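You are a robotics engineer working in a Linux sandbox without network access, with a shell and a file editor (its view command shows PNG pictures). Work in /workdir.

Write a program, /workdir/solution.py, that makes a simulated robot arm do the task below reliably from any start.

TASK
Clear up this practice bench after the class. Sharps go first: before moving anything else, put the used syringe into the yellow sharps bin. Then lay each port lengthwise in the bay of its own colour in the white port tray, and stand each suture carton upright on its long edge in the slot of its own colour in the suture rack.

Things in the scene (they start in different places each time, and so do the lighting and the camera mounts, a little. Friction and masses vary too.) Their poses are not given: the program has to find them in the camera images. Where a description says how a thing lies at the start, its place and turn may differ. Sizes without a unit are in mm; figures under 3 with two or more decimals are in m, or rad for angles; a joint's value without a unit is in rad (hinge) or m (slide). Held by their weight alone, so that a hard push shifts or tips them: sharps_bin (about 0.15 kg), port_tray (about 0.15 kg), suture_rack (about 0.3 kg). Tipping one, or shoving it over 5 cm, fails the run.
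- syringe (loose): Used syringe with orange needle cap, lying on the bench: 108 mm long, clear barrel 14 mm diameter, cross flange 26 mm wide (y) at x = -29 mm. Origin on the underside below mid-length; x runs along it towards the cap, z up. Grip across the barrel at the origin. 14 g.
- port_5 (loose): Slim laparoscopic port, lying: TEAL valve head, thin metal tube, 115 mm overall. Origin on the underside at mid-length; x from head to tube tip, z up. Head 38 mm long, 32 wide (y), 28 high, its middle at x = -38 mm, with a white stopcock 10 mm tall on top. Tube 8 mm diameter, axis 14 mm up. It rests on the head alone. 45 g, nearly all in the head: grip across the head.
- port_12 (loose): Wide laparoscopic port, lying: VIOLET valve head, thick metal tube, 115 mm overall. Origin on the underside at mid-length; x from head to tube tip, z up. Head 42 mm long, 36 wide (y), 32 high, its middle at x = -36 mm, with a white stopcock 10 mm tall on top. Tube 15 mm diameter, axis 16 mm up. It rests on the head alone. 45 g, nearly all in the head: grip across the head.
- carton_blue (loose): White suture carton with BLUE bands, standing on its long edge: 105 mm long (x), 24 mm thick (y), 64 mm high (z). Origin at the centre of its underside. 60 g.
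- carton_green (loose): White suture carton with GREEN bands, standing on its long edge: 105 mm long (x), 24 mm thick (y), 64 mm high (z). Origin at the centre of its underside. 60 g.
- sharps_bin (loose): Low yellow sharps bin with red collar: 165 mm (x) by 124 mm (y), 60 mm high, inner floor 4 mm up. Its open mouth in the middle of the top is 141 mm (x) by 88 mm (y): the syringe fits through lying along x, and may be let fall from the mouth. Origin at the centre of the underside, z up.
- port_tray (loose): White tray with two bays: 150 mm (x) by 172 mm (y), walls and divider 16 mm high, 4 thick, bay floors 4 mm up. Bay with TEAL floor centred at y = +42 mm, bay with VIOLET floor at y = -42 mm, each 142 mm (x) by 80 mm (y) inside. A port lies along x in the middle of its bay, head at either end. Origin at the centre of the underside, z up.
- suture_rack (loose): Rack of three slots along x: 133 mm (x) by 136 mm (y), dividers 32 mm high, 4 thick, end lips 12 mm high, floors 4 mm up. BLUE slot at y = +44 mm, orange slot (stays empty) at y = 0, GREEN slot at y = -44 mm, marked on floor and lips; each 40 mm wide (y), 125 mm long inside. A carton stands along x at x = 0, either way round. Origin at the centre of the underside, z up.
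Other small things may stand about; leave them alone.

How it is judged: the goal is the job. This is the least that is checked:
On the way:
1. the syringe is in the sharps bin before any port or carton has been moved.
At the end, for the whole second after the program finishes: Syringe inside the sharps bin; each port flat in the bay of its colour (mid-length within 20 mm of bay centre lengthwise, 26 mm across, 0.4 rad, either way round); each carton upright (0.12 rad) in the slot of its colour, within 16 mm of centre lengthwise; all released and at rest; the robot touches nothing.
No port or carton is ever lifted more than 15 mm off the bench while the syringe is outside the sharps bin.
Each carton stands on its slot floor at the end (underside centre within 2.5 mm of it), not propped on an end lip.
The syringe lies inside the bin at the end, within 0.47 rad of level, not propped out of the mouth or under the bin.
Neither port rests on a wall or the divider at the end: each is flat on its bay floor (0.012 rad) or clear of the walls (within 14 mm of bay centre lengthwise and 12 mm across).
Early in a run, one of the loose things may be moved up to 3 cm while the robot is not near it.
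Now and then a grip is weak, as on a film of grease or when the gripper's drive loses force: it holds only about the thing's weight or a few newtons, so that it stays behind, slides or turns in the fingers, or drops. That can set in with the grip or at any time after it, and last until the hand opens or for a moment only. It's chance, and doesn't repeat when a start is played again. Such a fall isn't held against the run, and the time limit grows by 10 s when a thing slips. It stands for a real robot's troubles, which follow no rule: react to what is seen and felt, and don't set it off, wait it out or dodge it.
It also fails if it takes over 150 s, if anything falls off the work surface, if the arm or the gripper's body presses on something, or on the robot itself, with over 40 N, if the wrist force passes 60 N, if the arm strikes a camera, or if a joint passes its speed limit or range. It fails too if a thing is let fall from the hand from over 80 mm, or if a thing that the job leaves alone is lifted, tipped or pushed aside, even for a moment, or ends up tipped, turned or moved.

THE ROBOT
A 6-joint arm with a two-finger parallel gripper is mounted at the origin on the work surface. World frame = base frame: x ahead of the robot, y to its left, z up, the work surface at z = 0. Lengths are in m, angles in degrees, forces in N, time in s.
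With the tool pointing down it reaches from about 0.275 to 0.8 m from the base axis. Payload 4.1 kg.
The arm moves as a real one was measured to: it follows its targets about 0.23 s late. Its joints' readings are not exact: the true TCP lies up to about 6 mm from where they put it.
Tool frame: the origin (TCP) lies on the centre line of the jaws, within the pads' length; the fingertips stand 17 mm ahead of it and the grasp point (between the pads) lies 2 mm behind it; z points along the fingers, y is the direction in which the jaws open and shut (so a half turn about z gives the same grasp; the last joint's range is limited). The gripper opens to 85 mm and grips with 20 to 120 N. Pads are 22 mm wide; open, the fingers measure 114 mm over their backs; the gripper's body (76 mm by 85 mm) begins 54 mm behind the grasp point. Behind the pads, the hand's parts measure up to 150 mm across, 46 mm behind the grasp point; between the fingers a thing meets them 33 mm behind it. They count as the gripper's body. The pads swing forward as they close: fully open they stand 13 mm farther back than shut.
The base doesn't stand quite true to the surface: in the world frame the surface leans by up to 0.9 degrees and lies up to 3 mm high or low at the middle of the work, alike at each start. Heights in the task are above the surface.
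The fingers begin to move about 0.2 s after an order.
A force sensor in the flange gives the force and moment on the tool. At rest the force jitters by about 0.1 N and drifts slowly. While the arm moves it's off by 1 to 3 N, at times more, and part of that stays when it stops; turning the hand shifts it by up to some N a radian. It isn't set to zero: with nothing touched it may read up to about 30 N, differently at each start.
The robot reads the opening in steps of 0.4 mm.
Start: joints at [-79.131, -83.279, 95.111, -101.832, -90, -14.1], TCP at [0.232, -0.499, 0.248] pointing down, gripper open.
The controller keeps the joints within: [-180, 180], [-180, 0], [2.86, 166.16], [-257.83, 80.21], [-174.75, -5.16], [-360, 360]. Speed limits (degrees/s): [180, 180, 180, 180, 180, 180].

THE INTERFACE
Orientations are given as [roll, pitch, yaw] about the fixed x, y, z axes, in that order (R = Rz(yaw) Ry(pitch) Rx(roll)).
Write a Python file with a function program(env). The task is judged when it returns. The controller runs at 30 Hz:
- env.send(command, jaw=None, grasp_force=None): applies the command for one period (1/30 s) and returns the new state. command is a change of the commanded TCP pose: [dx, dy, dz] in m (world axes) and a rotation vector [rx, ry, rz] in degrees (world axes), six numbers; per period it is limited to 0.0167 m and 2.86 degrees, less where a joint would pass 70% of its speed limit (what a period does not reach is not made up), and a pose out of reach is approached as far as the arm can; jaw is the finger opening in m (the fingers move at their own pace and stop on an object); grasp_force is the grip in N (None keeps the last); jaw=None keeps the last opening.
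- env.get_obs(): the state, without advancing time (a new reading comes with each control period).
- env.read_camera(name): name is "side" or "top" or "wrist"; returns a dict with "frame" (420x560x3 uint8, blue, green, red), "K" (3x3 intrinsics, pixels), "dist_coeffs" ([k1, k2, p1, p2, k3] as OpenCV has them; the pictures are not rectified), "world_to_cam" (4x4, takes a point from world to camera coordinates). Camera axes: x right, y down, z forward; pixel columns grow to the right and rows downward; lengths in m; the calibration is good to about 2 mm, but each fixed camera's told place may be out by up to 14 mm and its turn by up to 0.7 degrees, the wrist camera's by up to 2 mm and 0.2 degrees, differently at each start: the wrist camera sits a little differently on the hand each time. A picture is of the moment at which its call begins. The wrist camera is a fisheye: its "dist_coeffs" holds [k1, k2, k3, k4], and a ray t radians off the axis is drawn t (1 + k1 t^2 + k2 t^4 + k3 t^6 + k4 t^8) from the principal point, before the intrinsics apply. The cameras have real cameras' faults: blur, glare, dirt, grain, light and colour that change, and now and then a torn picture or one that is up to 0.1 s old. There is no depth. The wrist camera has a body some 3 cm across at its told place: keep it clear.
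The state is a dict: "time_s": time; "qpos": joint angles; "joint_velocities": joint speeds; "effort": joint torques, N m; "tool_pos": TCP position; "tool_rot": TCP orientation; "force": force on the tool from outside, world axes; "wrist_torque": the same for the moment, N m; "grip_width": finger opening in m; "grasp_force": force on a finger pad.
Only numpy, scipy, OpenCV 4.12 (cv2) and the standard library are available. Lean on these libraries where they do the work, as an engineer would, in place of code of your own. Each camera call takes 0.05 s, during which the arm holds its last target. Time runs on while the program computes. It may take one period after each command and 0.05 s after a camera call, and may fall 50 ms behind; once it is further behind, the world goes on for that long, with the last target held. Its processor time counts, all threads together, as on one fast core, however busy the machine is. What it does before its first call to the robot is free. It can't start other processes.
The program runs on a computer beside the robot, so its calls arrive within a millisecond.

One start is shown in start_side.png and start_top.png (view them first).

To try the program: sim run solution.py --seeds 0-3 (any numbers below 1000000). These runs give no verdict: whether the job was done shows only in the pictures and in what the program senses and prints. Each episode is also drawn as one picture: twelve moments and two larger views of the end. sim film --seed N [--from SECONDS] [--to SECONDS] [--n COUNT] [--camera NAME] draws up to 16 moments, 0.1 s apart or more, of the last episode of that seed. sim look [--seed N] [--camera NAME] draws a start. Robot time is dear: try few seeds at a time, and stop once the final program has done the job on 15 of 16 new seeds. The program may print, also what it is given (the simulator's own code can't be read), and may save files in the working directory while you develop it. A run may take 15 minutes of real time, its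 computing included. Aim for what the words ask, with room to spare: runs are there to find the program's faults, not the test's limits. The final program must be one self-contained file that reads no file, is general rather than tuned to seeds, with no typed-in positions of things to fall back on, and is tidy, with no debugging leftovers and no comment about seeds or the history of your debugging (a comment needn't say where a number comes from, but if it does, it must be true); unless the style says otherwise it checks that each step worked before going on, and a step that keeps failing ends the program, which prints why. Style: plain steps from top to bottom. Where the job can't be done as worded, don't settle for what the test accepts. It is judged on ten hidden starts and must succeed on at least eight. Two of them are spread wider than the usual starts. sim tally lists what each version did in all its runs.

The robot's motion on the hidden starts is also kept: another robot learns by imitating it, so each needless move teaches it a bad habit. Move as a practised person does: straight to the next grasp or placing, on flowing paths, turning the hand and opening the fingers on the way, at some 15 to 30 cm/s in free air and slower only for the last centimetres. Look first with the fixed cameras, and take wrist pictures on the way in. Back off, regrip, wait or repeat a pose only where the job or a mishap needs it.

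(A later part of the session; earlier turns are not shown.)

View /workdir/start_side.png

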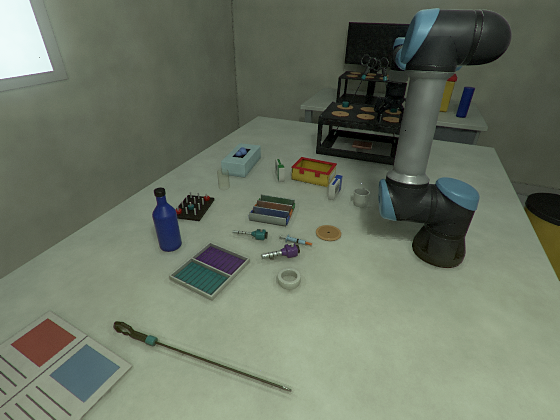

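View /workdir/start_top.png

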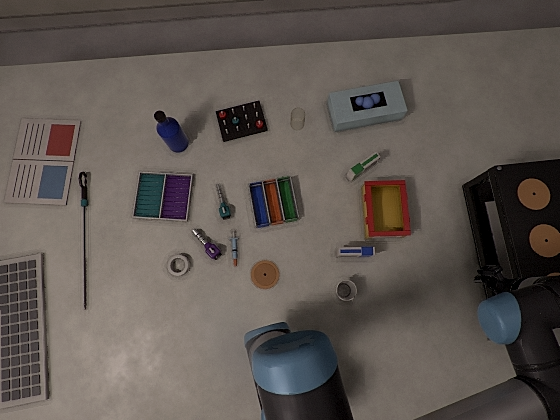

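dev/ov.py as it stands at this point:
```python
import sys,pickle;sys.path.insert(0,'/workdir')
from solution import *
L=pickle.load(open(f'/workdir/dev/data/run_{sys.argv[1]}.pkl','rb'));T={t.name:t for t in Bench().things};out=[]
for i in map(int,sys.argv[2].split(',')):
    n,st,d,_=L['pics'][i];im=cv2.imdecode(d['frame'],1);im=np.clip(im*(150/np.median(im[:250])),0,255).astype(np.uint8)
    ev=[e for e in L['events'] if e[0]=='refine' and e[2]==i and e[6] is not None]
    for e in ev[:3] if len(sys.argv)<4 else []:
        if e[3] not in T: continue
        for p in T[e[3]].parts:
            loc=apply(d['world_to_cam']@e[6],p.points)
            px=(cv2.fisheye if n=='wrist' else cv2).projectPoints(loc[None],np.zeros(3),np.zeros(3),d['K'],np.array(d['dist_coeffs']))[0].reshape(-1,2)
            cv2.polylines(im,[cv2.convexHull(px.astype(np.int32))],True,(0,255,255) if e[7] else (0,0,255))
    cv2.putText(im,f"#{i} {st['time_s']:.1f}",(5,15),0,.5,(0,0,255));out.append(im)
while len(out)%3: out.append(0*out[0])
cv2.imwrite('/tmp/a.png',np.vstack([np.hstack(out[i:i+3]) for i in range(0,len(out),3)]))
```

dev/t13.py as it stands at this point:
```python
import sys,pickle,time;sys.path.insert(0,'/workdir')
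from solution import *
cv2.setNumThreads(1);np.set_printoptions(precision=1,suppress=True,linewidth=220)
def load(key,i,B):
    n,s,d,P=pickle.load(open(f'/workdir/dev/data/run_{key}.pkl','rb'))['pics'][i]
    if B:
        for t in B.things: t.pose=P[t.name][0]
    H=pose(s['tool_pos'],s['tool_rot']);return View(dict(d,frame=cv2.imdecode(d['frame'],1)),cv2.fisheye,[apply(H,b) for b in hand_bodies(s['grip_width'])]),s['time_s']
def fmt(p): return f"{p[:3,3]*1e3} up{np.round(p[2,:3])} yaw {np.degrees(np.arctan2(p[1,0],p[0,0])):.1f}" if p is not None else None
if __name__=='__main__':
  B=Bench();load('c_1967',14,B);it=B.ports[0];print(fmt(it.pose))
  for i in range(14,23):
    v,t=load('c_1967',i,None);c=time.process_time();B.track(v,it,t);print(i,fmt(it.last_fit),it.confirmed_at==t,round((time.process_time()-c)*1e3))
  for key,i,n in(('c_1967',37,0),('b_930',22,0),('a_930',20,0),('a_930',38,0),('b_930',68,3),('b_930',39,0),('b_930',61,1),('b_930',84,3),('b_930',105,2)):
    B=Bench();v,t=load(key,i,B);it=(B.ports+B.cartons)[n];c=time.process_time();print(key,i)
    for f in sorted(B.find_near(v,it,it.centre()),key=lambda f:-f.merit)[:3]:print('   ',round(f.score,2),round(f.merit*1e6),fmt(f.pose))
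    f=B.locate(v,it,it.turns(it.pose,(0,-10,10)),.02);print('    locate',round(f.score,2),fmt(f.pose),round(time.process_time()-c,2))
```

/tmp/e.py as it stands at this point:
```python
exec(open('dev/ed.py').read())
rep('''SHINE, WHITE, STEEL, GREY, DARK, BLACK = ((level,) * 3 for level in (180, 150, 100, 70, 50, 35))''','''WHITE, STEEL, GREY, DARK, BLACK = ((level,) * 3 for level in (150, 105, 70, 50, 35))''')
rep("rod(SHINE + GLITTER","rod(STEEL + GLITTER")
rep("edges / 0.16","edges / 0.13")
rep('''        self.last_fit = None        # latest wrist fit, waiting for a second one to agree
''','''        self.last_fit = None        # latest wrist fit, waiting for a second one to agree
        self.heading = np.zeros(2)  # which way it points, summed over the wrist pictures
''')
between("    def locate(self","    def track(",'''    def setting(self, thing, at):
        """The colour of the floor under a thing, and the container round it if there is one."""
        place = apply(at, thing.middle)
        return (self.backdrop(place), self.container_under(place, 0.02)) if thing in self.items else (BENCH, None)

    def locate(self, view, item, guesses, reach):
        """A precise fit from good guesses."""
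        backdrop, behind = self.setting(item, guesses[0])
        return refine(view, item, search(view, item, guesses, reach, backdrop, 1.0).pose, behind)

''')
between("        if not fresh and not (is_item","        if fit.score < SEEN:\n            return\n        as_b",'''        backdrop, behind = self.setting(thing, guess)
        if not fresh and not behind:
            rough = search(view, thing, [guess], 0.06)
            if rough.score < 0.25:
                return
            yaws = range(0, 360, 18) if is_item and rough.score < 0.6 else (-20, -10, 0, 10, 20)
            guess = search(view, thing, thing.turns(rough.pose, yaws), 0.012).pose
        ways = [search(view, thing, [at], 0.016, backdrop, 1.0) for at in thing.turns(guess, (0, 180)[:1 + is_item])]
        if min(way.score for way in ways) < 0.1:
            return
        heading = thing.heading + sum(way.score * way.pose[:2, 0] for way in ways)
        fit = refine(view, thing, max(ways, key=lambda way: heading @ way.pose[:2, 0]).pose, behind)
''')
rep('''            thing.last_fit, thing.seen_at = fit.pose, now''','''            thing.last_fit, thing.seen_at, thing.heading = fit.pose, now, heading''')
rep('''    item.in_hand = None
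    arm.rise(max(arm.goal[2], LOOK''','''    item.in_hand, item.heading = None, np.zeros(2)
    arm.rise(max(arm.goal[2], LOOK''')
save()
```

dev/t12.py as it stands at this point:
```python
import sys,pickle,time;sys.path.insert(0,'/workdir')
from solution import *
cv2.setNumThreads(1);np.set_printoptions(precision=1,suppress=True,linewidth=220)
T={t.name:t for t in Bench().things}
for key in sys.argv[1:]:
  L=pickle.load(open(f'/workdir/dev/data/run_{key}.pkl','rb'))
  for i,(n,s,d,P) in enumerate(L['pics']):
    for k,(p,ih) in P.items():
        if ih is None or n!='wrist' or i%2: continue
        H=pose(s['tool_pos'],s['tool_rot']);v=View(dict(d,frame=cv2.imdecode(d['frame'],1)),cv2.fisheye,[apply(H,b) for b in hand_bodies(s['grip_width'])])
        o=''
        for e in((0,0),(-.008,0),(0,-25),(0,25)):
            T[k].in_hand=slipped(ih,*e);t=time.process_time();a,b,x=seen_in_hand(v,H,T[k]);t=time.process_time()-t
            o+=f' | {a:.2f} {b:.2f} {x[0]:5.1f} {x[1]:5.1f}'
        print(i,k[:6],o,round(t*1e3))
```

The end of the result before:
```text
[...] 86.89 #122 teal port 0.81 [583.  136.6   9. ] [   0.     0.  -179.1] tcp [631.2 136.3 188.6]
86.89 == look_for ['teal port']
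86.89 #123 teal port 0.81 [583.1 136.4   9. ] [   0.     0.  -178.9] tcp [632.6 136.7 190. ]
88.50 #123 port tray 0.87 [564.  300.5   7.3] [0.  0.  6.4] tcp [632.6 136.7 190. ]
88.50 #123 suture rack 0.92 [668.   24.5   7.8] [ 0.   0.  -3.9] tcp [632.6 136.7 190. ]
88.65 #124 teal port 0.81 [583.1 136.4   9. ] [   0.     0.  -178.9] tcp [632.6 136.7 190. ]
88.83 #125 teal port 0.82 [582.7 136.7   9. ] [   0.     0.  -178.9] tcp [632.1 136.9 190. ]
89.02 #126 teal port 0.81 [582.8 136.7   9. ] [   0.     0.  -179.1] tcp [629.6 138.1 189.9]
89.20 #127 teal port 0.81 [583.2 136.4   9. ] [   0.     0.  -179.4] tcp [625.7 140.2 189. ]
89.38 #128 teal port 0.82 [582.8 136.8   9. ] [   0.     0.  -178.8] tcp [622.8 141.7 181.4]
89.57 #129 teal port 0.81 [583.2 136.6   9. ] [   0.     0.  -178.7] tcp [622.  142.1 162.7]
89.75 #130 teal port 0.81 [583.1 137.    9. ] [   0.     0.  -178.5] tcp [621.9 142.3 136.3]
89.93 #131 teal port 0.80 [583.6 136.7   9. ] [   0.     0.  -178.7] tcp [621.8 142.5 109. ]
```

```bash
cd /workdir && python3 dev/ov.py f_-6488 113,115,117,119,120,121; python3 - <<'E'
import pickle,numpy as np
np.set_printoptions(precision=1,suppress=True,linewidth=200)
L=pickle.load(open('dev/data/run_f_-6488.pkl','rb'))
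for c,j,s in L['steps']:
    if 84.3<s['time_s']<85.6: print(round(s['time_s'],2),s['tool_pos']*1e3,s['tool_rot'],s['force'],round(s['grip_width']*1e3))
E
```

View /tmp/a.png

```text
84.33 [613.8 141.6 118. ] [179.7  -0.   14.5] [-2.7 -3.   1.5] 42
84.41 [614.1 138.3 106.6] [179.9   0.   14.7] [-4.  -4.3  0.9] 42
84.44 [614.1 137.2 102.4] [179.9   0.   14.7] [-2.3 -3.7  0.7] 42
84.47 [614.2 136.2  98.5] [179.9   0.   14.7] [-2.3 -3.5  0.7] 42
84.51 [614.4 135.3  94.9] [179.9   0.   14.7] [-3.  -3.5  0.4] 42
84.59 [614.6 133.8  86.4] [180.    0.   14.7] [-3.1 -3.6 -0. ] 42
84.62 [614.6 133.4  83.5] [180.    0.   14.7] [-2.1 -3.7  0.1] 42
84.66 [614.6 133.   80.9] [180.    0.   14.7] [-2.8 -3.6  1.4] 42
84.69 [614.7 132.8  78.5] [180.    0.   14.7] [-3.4 -3.7  0.8] 42
84.72 [614.7 132.6  76.2] [180.    0.   14.7] [-3.1 -3.   1.1] 42
84.76 [614.8 132.5  73.8] [180.    0.   14.7] [-3.3 -3.5  0.6] 42
84.79 [614.8 132.3  71.4] [180.    0.   14.7] [-3.1 -3.8  0.4] 42
84.83 [614.8 132.2  68.8] [180.    0.   14.6] [-2.9 -4.4  0.5] 42
84.86 [614.8 132.2  66.3] [180.   -0.   14.6] [-2.2 -4.3  0.9] 42
84.89 [614.8 132.1  63.6] [180.   -0.   14.6] [-2.4 -4.6  0.4] 42
84.92 [614.8 132.1  60.8] [180.   -0.   14.7] [-3.  -4.1  0.8] 42
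84.96 [614.8 132.1  58.1] [180.    0.   14.6] [-3.2 -4.7  0.7] 42
84.99 [614.8 132.1  55.4] [180.   -0.   14.6] [-2.9 -4.6  0.7] 42
85.03 [614.8 132.   52.8] [180.    0.   14.6] [-3.  -3.7  0.8] 42
85.06 [614.8 132.   50.3] [-180.     0.    14.6] [-4.1 -3.9  4.8] 42
85.09 [615.  132.2  48.5] [-180.    -0.1   14.7] [-12.   -1.7  33.2] 42
85.12 [615.6 132.5  47.6] [-180.    -0.2   14.7] [-14.1  -0.9  46. ] 42
85.16 [616.1 132.7  46.9] [-180.    -0.3   14.7] [-18.2   0.8  55.1] 42
85.19 [616.3 132.9  46.8] [-180.    -0.4   14.7] [-14.5   0.6  46.9] 42
85.22 [616.3 132.9  47.1] [-180.    -0.4   14.7] [-12.2  -0.4  38.2] 42
85.26 [616.2 132.8  47.6] [180.   -0.4  14.7] [-9.  -1.1 30.2] 42
85.29 [616.  132.7  48.2] [180.   -0.3  14.7] [-6.8 -2.1 21.6] 42
85.33 [615.9 132.5  48.9] [180.   -0.3  14.7] [-4.8 -2.9 13.9] 42
85.36 [615.6 132.4  49.8] [180.   -0.2  14.7] [-3.2 -3.9  5.9] 42
85.39 [615.3 132.2  51.1] [180.   -0.1  14.7] [-3.1 -4.2  0.4] 42
85.42 [615.  132.2  52.8] [-180.    -0.1   14.7] [-3.3 -4.4  0.6] 42
85.46 [615.  132.2  55.4] [-180.    -0.    14.7] [-3.  -4.9  0.3] 42
85.49 [615.  132.2  58.6] [-180.    -0.    14.7] [-2.7 -4.3  0.5] 42
85.53 [615.  132.2  62.5] [-180.    -0.    14.7] [-3.3 -4.5  0.4] 42
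85.56 [615.1 132.2  66.8] [-180.    -0.    14.7] [-2.5 -4.3 -0.3] 42
85.59 [615.2 132.2  71.6] [-180.    -0.    14.7] [-3.2 -3.7  0.8] 42
```

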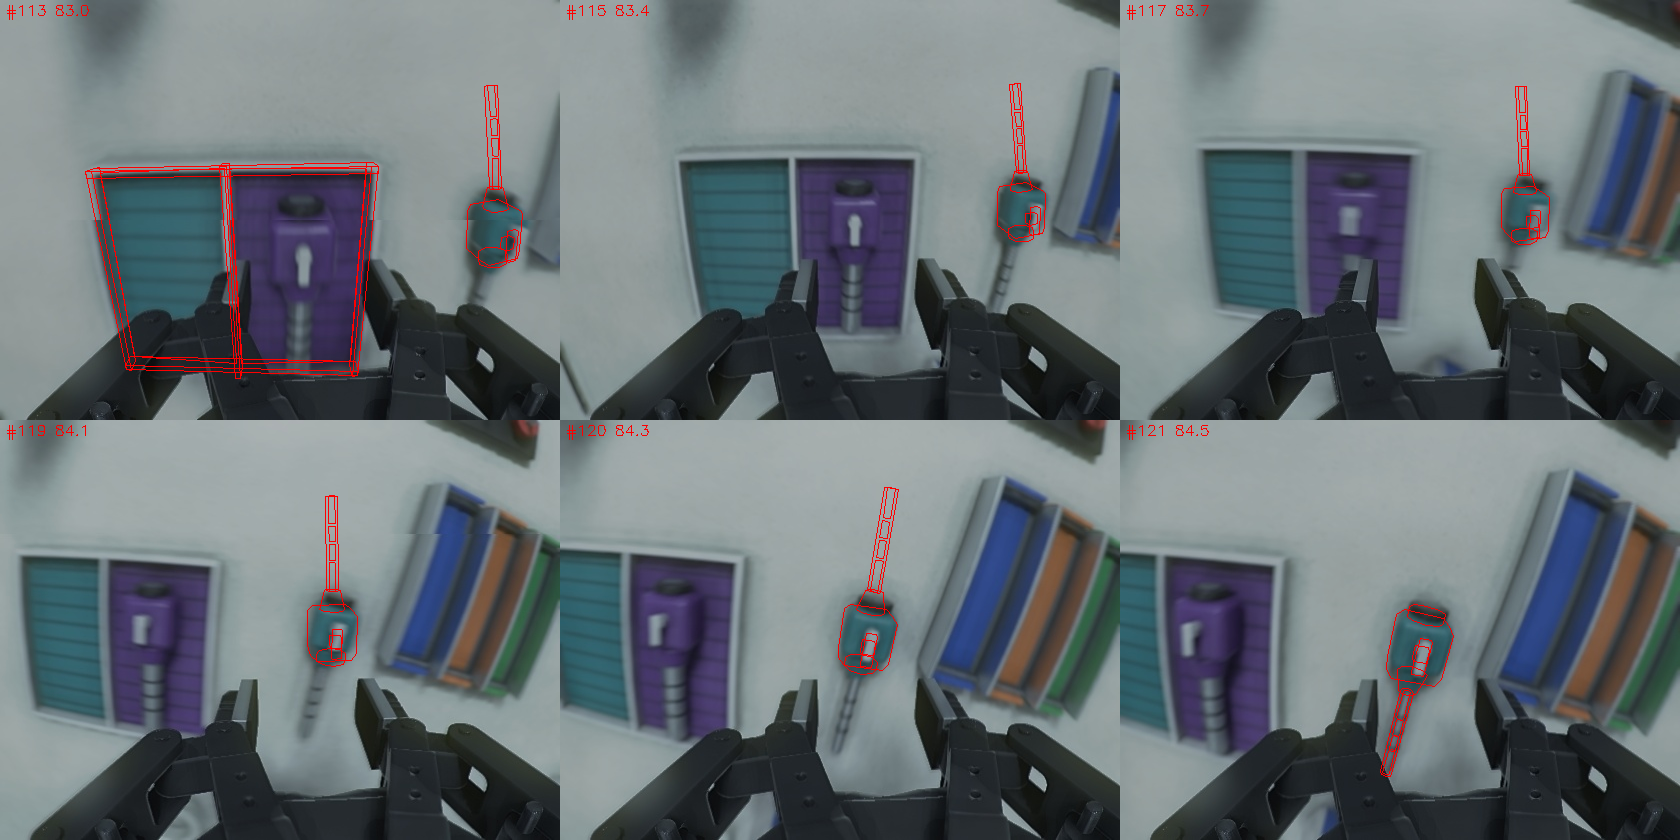

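```bash
cd /workdir && cat > /tmp/e.py <<'E'
exec(open('dev/ed.py').read())
between("        ways = [search(view","        if min(way.score",'''        turns = [(-13, 0, 13), (167, 180, 193)] if is_item else [(0,)]
        ways = [search(view, thing, thing.turns(guess, yaws), 0.016, backdrop, 1.3) for yaws in turns]
''')
save()
E
python3 /tmp/e.py; cd dev; cat > t18.py <<'E'
from t13 import *
import glob,warnings;warnings.simplefilter('ignore')
from multiprocessing import Pool
def job(f):
    key=f[9:-4];L=pickle.load(open(f,'rb'));out=[];seen=set()
    for tc,name in [(e[1],[x for x in e[2] if x][0]) for e in L['events'] if e[0]=='close_on']+([(85.,'teal port')] if key=='f_-6488' else []):
        if name in seen and tc!=85.: continue
        seen.add(name)
        ev=[e for e in L['events'] if e[0]=='refine' and e[3]==name and tc-3.2<e[1]<tc and not e[7] and L['pics'][e[2]][0]=='wrist']
        ids=sorted({e[2] for e in ev})
        if len(ids)<3: continue
        B=Bench();P=L['pics'][ids[0]][3]
        for t in B.things:t.pose=P[t.name][0]
        it={t.name:t for t in B.things}[name];r=[];T=[]
        for i in ids:
            n,s,d,_=L['pics'][i];H=pose(s['tool_pos'],s['tool_rot']);v=View(dict(d,frame=cv2.imdecode(d['frame'],1)),cv2.fisheye,[apply(H,b) for b in hand_bodies(s['grip_width'])])
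            c=time.process_time();B.track(v,it,s['time_s']);T.append(time.process_time()-c)
            r.append((it.last_fit if it.seen_at==s['time_s'] else None,it.confirmed_at==s['time_s']))
        def d(p):
            if p is None: return '-'
            y=relative(it.pose,p);return f"{np.linalg.norm(apply(p,it.body.mean(0))-apply(it.pose,it.body.mean(0)))*1e3:.0f}/{np.degrees(np.arctan2(y[1,0],y[0,0])):.0f}"
        old=max((e for e in ev if e[6] is not None),key=lambda e:e[5])[6]
        out.append(f"{key:8}{name:13} old {d(old):7} {np.median(T)*1e3:.0f}ms  "+' '.join(d(p)+'*'*c for p,c in r))
    return out
if __name__=='__main__':
    for o in Pool(4).imap(job,sorted(glob.glob('data/run_'+(sys.argv[1] if len(sys.argv)>1 else '')+'*.pkl'))):print('\n'.join(o))
E
python3 t18.py
```

```text
a_930   syringe       old 0/-1    61ms  1/-1 1/-1* 0/-1* 2/-1* 1/-0* 0/-0* 0/0*
a_930   violet port   old 3/0     40ms  - 9/-178 2/-1 1/-1* 0/-1* 0/0*
b_930   syringe       old 0/0     38ms  0/-1 0/-0* 3/-3* 0/-0* 0/0* 0/0* 0/0* 0/0*
b_930   violet port   old 1/0     38ms  - 9/-177 9/-175* 1/-1 0/-0* 0/-1* 0/-1* 0/0*
b_930   teal port     old 4/-2    34ms  4/-1 3/-3* 2/-2* 1/-1* 2/-0* 2/-0* 0/-0*
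b_930   green carton  old 0/-0    41ms  2/1 2/-0* 1/-0* 0/-0* 2/0* 0/-0*
b_930   blue carton   old 0/0     35ms  1/2 1/0* 0/1* 0/0* 0/0* 0/0* 0/0* 0/0* 0/0* 0/1* 0/0* 0/-0*
c_1967  syringe       old 0/1     70ms  2/0 1/1* 1/0* 1/-2* 1/0* 1/1* 0/1* 0/0*
c_1967  violet port   old 0/2     40ms  - 8/171 8/-178 0/2 1/1* 1/0* 1/0* 0/0*
c_1967  teal port     old 1/2     52ms  2/5 2/-7 2/6 1/-1 2/2* 2/1* 1/2* 0/1* 0/1* 0/0*
c_1967  blue carton   old 0/1     36ms  1/1 1/1* 0/-0* 0/0* 1/-0* 0/0*
c_1967  green carton  old 0/-0    46ms  1/-1 0/-0* 0/-0* 0/-1* 0/-0* 0/0*
d_-5201 syringe       old 1/1     59ms  9/2 1/1 0/0* 1/1* 1/0* 1/1* 1/0* 1/1* 0/-0*
d_-5201 teal port     old 0/-0    67ms  2/-0 1/-1* 1/-1* 4/-4* 2/-0 0/0* 0/0*
d_-5201 blue carton   old 0/0     77ms  - - 1/1 1/1* 1/0* 0/0* 0/1* 0/-0*
d_-5201 green carton  old 0/0     93ms  1/-2 1/-3* - 0/0* 0/0* 0/-0*
d_-5201 violet port   old 2/2     94ms  - - 1/1 2/-0* 2/-0* 1/-1* 2/0* 0/0*
d_-5309 syringe       old 0/0     40ms  - - - - 1/1 1/-0* 2/0* 1/-1* 0/0* 0/-0*
d_-5309 teal port     old 1/-1    43ms  - 3/5 2/3* 1/0* 1/1* 0/0* 0/-0* 0/-0* 0/-0*
d_-5309 blue carton   old 1/0     40ms  59/-175 1/-2 1/-1* 1/0* 1/-0* 0/-0*
d_-5309 green carton  old 0/-0    43ms  2/0 0/0* 0/-0* 0/0* 0/0* 0/0*
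d_-5309 violet port   old 3/-0    49ms  4/0 2/7 2/7* 2/0 3/0* 2/0* 2/0* 0/0*
d_-5909 syringe       old 1/0     38ms  1/1 1/0* - 1/1* 0/0* 1/0* 1/0* 0/-0*
d_-5909 violet port   old 2/1     49ms  2/-0 1/0* 1/0* 0/0* 1/1* 0/0* 0/-0*
d_-5909 green carton  old 0/-0    39ms  1/-1 6/-3 4/-2* 0/-0 1/-2* 0/0* 0/0*
d_-5909 teal port     old 2/0     52ms  4/-3 3/-3* 2/-3* 2/-1* 2/2* 2/2* 1/1* 0/0*
d_-5909 blue carton   old 0/-0    40ms  3/1 1/1* 1/0* 0/-0* 0/-0* 0/0*
d_2174  syringe       old 0/0     63ms  - - 1/-1 1/1* 0/-0* 0/0* 0/0* 0/-1* 0/0* 0/-0*
d_2174  violet port   old 2/2     53ms  - 4/1 1/1* 2/-1* 2/0* 0/0* 0/-0*
d_2174  teal port     old 0/-1    56ms  - - - 5/4 1/0 1/-0* 0/-0* 1/-0* 2/-0* 0/-0* 0/0*
d_2174  green carton  old 0/-0    42ms  - - - 1/-1 1/-1* 0/-0* 0/-1* 0/-0* 0/-0*
d_2174  blue carton   old 0/-0    50ms  - 2/-1 1/-1* 1/-2* 1/-1* 0/-0* 0/-0*
e_-6488 syringe       old 0/-0    37ms  2/-0 1/0* 0/0* 0/-0* 0/0* 0/0* 0/0* 0/-0*
e_-6488 violet port   old 0/-5    55ms  1/-4 0/-5* 0/-8* 0/-0 1/-1* 0/-1* 0/-0*
e_-6488 teal port     old 2/0     50ms  2/-4 3/-4* 3/-3* 3/-4* 3/-1* 2/-0* 2/1* 2/0* 0/0*
e_-6488 blue carton   old 0/-0    42ms  - 1/-2 1/-0* 1/0* 1/0* 1/-0* 0/0* 0/0*
e_-6488 green carton  old 1/-0    37ms  2/-1 - - - 1/-1 1/-1* 1/-0* 1/-1* 1/-0* 1/-1* 0/-0*
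e_359   syringe       old 1/-0    74ms  1/0 1/-1* 4/-1 0/-0 0/-1* 0/-0* 0/-0* 0/0*
e_359   teal port     old 1/3     89ms  2/0 2/-0* 6/1 0/0 0/1* 0/1* 0/0*
e_359   violet port   old 2/0     48ms  3/-3 4/-10 2/-5 4/-7* 2/-3 2/-2* 2/-2* 2/-3* 2/-2* 1/-2* 2/-1* 0/-0*
f_-6488 syringe       old 1/-0    39ms  5/-9 1/-1 1/-0* 0/0* 0/-0* 0/0* 0/0* 0/0* 0/-0*
f_-6488 violet port   old 1/-7    46ms  2/-4 1/-6* 1/-9* 1/0 1/0* 1/-1* 0/0* 0/0*
f_-6488 teal port     old 2/0     45ms  2/0 2/0* 2/0* 2/-0* 2/1* 2/0* 2/0* 1/0* 0/0*
f_-6488 blue carton   old 1/-0    43ms  - 1/-2 1/-0* 1/-0* 1/0* 0/-1* 0/-0* 0/0*
f_-6488 teal port     old 0/0     53ms  1/3 2/-4 2/-7* 1/-6* 1/-4* 7/-2 5/-1* 0/-1 0/-0*
f_359   syringe       old 1/-0    37ms  1/-0 1/-0* 0/-1* 0/-0* 1/-0* 0/-0* 1/-1* 0/0*
f_359   teal port     old 1/2     53ms  3/-0 2/-1* 2/-1* 1/-1* 0/0* 2/1* 0/0*
f_359   violet port   old 0/1     53ms  2/1 3/6 1/-7 1/-1 1/-1* 1/3 1/4* 0/3* 1/4* 1/3* 0/4* 0/-0*
f_359   green carton  old 0/0     64ms  - 1/1 6/1 1/0 0/0* 0/0* 0/0* 0/-0* 0/0*
f_359   blue carton   old 0/-0    47ms  3/-10 0/-1 0/-1* 0/-0* 0/-0* 1/-2* 0/-0* 0/-0*
```

```bash
cd /workdir/dev; cat > t19.py <<'E'
from t13 import *
import glob,warnings;warnings.simplefilter('ignore')
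from multiprocessing import Pool
J=[]
for f in sorted(glob.glob('data/run_[ef]_*.pkl')):
    key=f[9:-4];L=pickle.load(open(f,'rb'))
    from collections import Counter
    C=Counter((e[2],e[3]) for e in L['events'] if e[0]=='refine' and e[2]>1 and L['pics'][e[2]][0]=='wrist')
    last=None
    for (i,n),c in C.items():
        if c>=3:
            tp=L['pics'][i][1]['tool_pos']
            if not any(k==key and m==n and np.linalg.norm(tp-q)<.02 for k,_,m,q in J): J.append((key,i,n,tp))
def job(j):
    key,i,n,tp=j;B=Bench();v,t=load(key,i,B);it={t.name:t for t in B.things}[n]
    st=pickle.load(open(f'data/run_{key}.pkl','rb'))['pics'][i];H=pose(st[1]['tool_pos'],st[1]['tool_rot'])
    place=apply(H,(.02,0,0));place[2]=.02;c=time.process_time()
    F=sorted([f for f in B.fits_near(v,it,place) if f.pose is not None],key=lambda f:-f.merit*f.score**4)
    im=cv2.imdecode(st[2]['frame'],1);im=np.clip(im*(150/np.median(im[:250])),0,255).astype(np.uint8);d=st[2]
    for f in F[:1]:
        for p in it.parts:
            px=cv2.fisheye.projectPoints(apply(d['world_to_cam']@f.pose,p.points)[None],np.zeros(3),np.zeros(3),d['K'],np.array(d['dist_coeffs']))[0].reshape(-1,2)
            cv2.polylines(im,[cv2.convexHull(px.astype(np.int32))],True,(0,0,255))
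    im=cv2.resize(im[:360],None,fx=.6,fy=.6,interpolation=cv2.INTER_AREA);cv2.putText(im,f"{key} #{i} {n} {F[0].score if F else 0:.2f}",(5,15),0,.45,(0,255,255))
    return im,f"{key} #{i} {n} {time.process_time()-c:.1f}s "+' | '.join(f"{f.score:.2f} up{np.round(f.pose[2,:3],1)}" for f in F[:4])
if __name__=='__main__':
    R=Pool(4).map(job,J);o=[r[0] for r in R];print('\n'.join(r[1] for r in R))
    while len(o)%5:o.append(0*o[0])
    cv2.imwrite('/tmp/a.png',np.vstack([np.hstack(o[i:i+5]) for i in range(0,len(o),5)]))
E
python3 t19.py
```

View /tmp/a.png

```text
e_-6488 #34 violet port 1.5s 0.79 up[0. 1. 0.] | 0.77 up[ 0. -1.  0.] | 0.73 up[ 0.   0.6 -0.8] | 0.73 up[ 0.  -0.6 -0.8]
e_-6488 #35 violet port 1.8s 0.72 up[1. 0. 0.] | 0.55 up[0. 1. 0.] | 0.54 up[ 0.   0.6 -0.8] | 0.54 up[ 0.  -0.6 -0.8]
e_-6488 #36 violet port 1.7s 0.73 up[0. 0. 1.] | 0.68 up[0. 1. 0.] | 0.67 up[ 0. -1.  0.] | 0.65 up[ 0.  -0.6 -0.8]
e_-6488 #62 teal port 4.2s 0.23 up[1. 0. 0.] | 0.18 up[0. 0. 1.] | 0.16 up[1. 0. 0.]
e_-6488 #63 teal port 1.1s 0.68 up[1. 0. 0.] | 0.56 up[0. 1. 0.] | 0.53 up[ 0. -1.  0.] | 0.53 up[ 0.  -0.6 -0.8]
e_-6488 #66 teal port 3.2s 0.38 up[ 0.   0.6 -0.8] | 0.36 up[ 0.  -0.6 -0.8] | 0.34 up[ 0.  -0.6 -0.8] | 0.34 up[1. 0. 0.]
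e_-6488 #79 teal port 1.6s 0.70 up[0. 0. 1.] | 0.65 up[ 0.   0.6 -0.8] | 0.64 up[ 0.  -0.6 -0.8] | 0.64 up[ 0. -1.  0.]
e_-6488 #102 blue carton 3.7s 0.87 up[0. 1. 0.] | 0.87 up[ 0. -1.  0.] | 0.79 up[ 0.  0. -1.] | 0.52 up[0. 0. 1.]
e_-6488 #103 blue carton 1.4s 0.76 up[1. 0. 0.] | 0.51 up[ 0.  0. -1.] | 0.46 up[-1.  0.  0.] | 0.46 up[ 0. -1.  0.]
e_-6488 #104 blue carton 4.6s 0.60 up[ 0.  0. -1.] | 0.53 up[ 0. -1.  0.] | 0.53 up[0. 1. 0.] | 0.35 up[0. 0. 1.]
e_-6488 #105 blue carton 1.0s 0.48 up[ 0.  0. -1.] | 0.44 up[0. 1. 0.] | 0.35 up[ 0. -1.  0.] | 0.38 up[-1.  0.  0.]
e_-6488 #107 blue carton 1.3s 0.91 up[0. 0. 1.] | 0.82 up[ 0.  0. -1.] | 0.64 up[0. 1. 0.] | 0.61 up[ 0. -1.  0.]
e_-6488 #138 green carton 3.8s 0.83 up[0. 1. 0.] | 0.82 up[ 0. -1.  0.] | 0.74 up[ 0.  0. -1.] | 0.60 up[-1.  0.  0.]
e_359 #13 syringe 0.6s 0.79 up[0. 0. 1.]
e_359 #39 teal port 3.5s 0.79 up[0. 1. 0.] | 0.65 up[ 0. -1.  0.] | 0.60 up[ 0.  -0.6 -0.8] | 0.59 up[ 0.   0.6 -0.8]
e_359 #40 teal port 1.1s 0.75 up[1. 0. 0.] | 0.63 up[ 0. -1.  0.] | 0.63 up[0. 1. 0.] | 0.61 up[ 0.  -0.6 -0.8]
e_359 #41 teal port 1.3s 0.77 up[ 0.   0.6 -0.8] | 0.77 up[ 0.  -0.6 -0.8] | 0.74 up[ 0. -1.  0.] | 0.73 up[0. 1. 0.]
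e_359 #44 teal port 3.2s 0.79 up[ 0. -1.  0.] | 0.75 up[0. 1. 0.] | 0.73 up[ 0.   0.6 -0.8] | 0.73 up[ 0.  -0.6 -0.8]
e_359 #47 teal port 1.3s 0.76 up[0. 0. 1.] | 0.70 up[ 0. -1.  0.] | 0.69 up[0. 1. 0.] | 0.67 up[ 0.  -0.6 -0.8]
e_359 #75 violet port 3.4s 0.80 up[ 0.  -0.6 -0.8] | 0.79 up[ 0.   0.6 -0.8] | 0.78 up[ 0. -1.  0.] | 0.75 up[0. 1. 0.]
e_359 #76 violet port 4.8s 0.77 up[ 0.  -0.6 -0.8] | 0.77 up[ 0.   0.6 -0.8] | 0.75 up[ 0. -1.  0.] | 0.67 up[0. 0. 1.]
e_359 #79 violet port 1.3s 0.61 up[1. 0. 0.] | 0.50 up[ 0. -1.  0.] | 0.49 up[0. 1. 0.] | 0.48 up[ 0.   0.6 -0.8]
e_359 #80 violet port 1.1s 0.70 up[ 0. -1.  0.] | 0.70 up[0. 1. 0.] | 0.67 up[ 0.  -0.6 -0.8] | 0.66 up[ 0.   0.6 -0.8]
f_-6488 #33 violet port 3.5s 0.61 up[0. 0. 1.] | 0.61 up[0. 0. 1.] | 0.48 up[1. 0. 0.] | 0.44 up[1. 0. 0.]
f_-6488 #34 violet port 3.7s 0.45 up[ 0.   0.6 -0.8] | 0.45 up[ 0.   0.6 -0.8] | 0.43 up[ 0.  -0.6 -0.8] | 0.44 up[1. 0. 0.]
f_-6488 #59 violet port 3.9s 0.61 up[0. 0. 1.] | 0.61 up[0. 0. 1.] | 0.61 up[1. 0. 0.] | 0.60 up[1. 0. 0.]
f_-6488 #88 violet port 4.3s 0.61 up[0. 0. 1.] | 0.60 up[0. 0. 1.] | 0.48 up[ 0.   0.6 -0.8] | 0.48 up[ 0.  -0.6 -0.8]
f_-6488 #89 violet port 3.1s 0.41 up[ 0.   0.6 -0.8] | 0.36 up[ 0.  -0.6 -0.8] | 0.34 up[ 0.   0.6 -0.8] | 0.33 up[ 0.  -0.6 -0.8]
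f_-6488 #122 teal port 3.8s 0.84 up[0. 0. 1.] | 0.76 up[ 0. -1.  0.] | 0.76 up[0. 1. 0.] | 0.72 up[ 0.   0.6 -0.8]
f_-6488 #135 teal port 2.4s 0.67 up[ 0.   0.6 -0.8] | 0.66 up[ 0.  -0.6 -0.8] | 0.65 up[ 0. -1.  0.] | 0.65 up[0. 1. 0.]
f_-6488 #137 teal port 1.7s 0.78 up[0. 0. 1.] | 0.70 up[ 0. -1.  0.] | 0.70 up[ 0.  -0.6 -0.8] | 0.69 up[ 0.   0.6 -0.8]
f_-6488 #166 blue carton 3.8s 0.89 up[0. 1. 0.] | 0.89 up[ 0. -1.  0.] | 0.79 up[ 0.  0. -1.] | 0.55 up[0. 0. 1.]
f_359 #28 teal port 2.9s 0.84 up[0. 0. 1.] | 0.79 up[ 0. -1.  0.] | 0.77 up[0. 1. 0.] | 0.75 up[ 0.  -0.6 -0.8]
f_359 #93 blue carton 3.8s 0.90 up[ 0.  0. -1.] | 0.83 up[0. 0. 1.] | 0.58 up[ 0. -1.  0.] | 0.57 up[0. 1. 0.]
f_359 #95 blue carton 1.7s 0.90 up[0. 0. 1.] | 0.65 up[ 0.  0. -1.] | 0.61 up[ 0. -1.  0.] | 0.56 up[0. 1. 0.]
```

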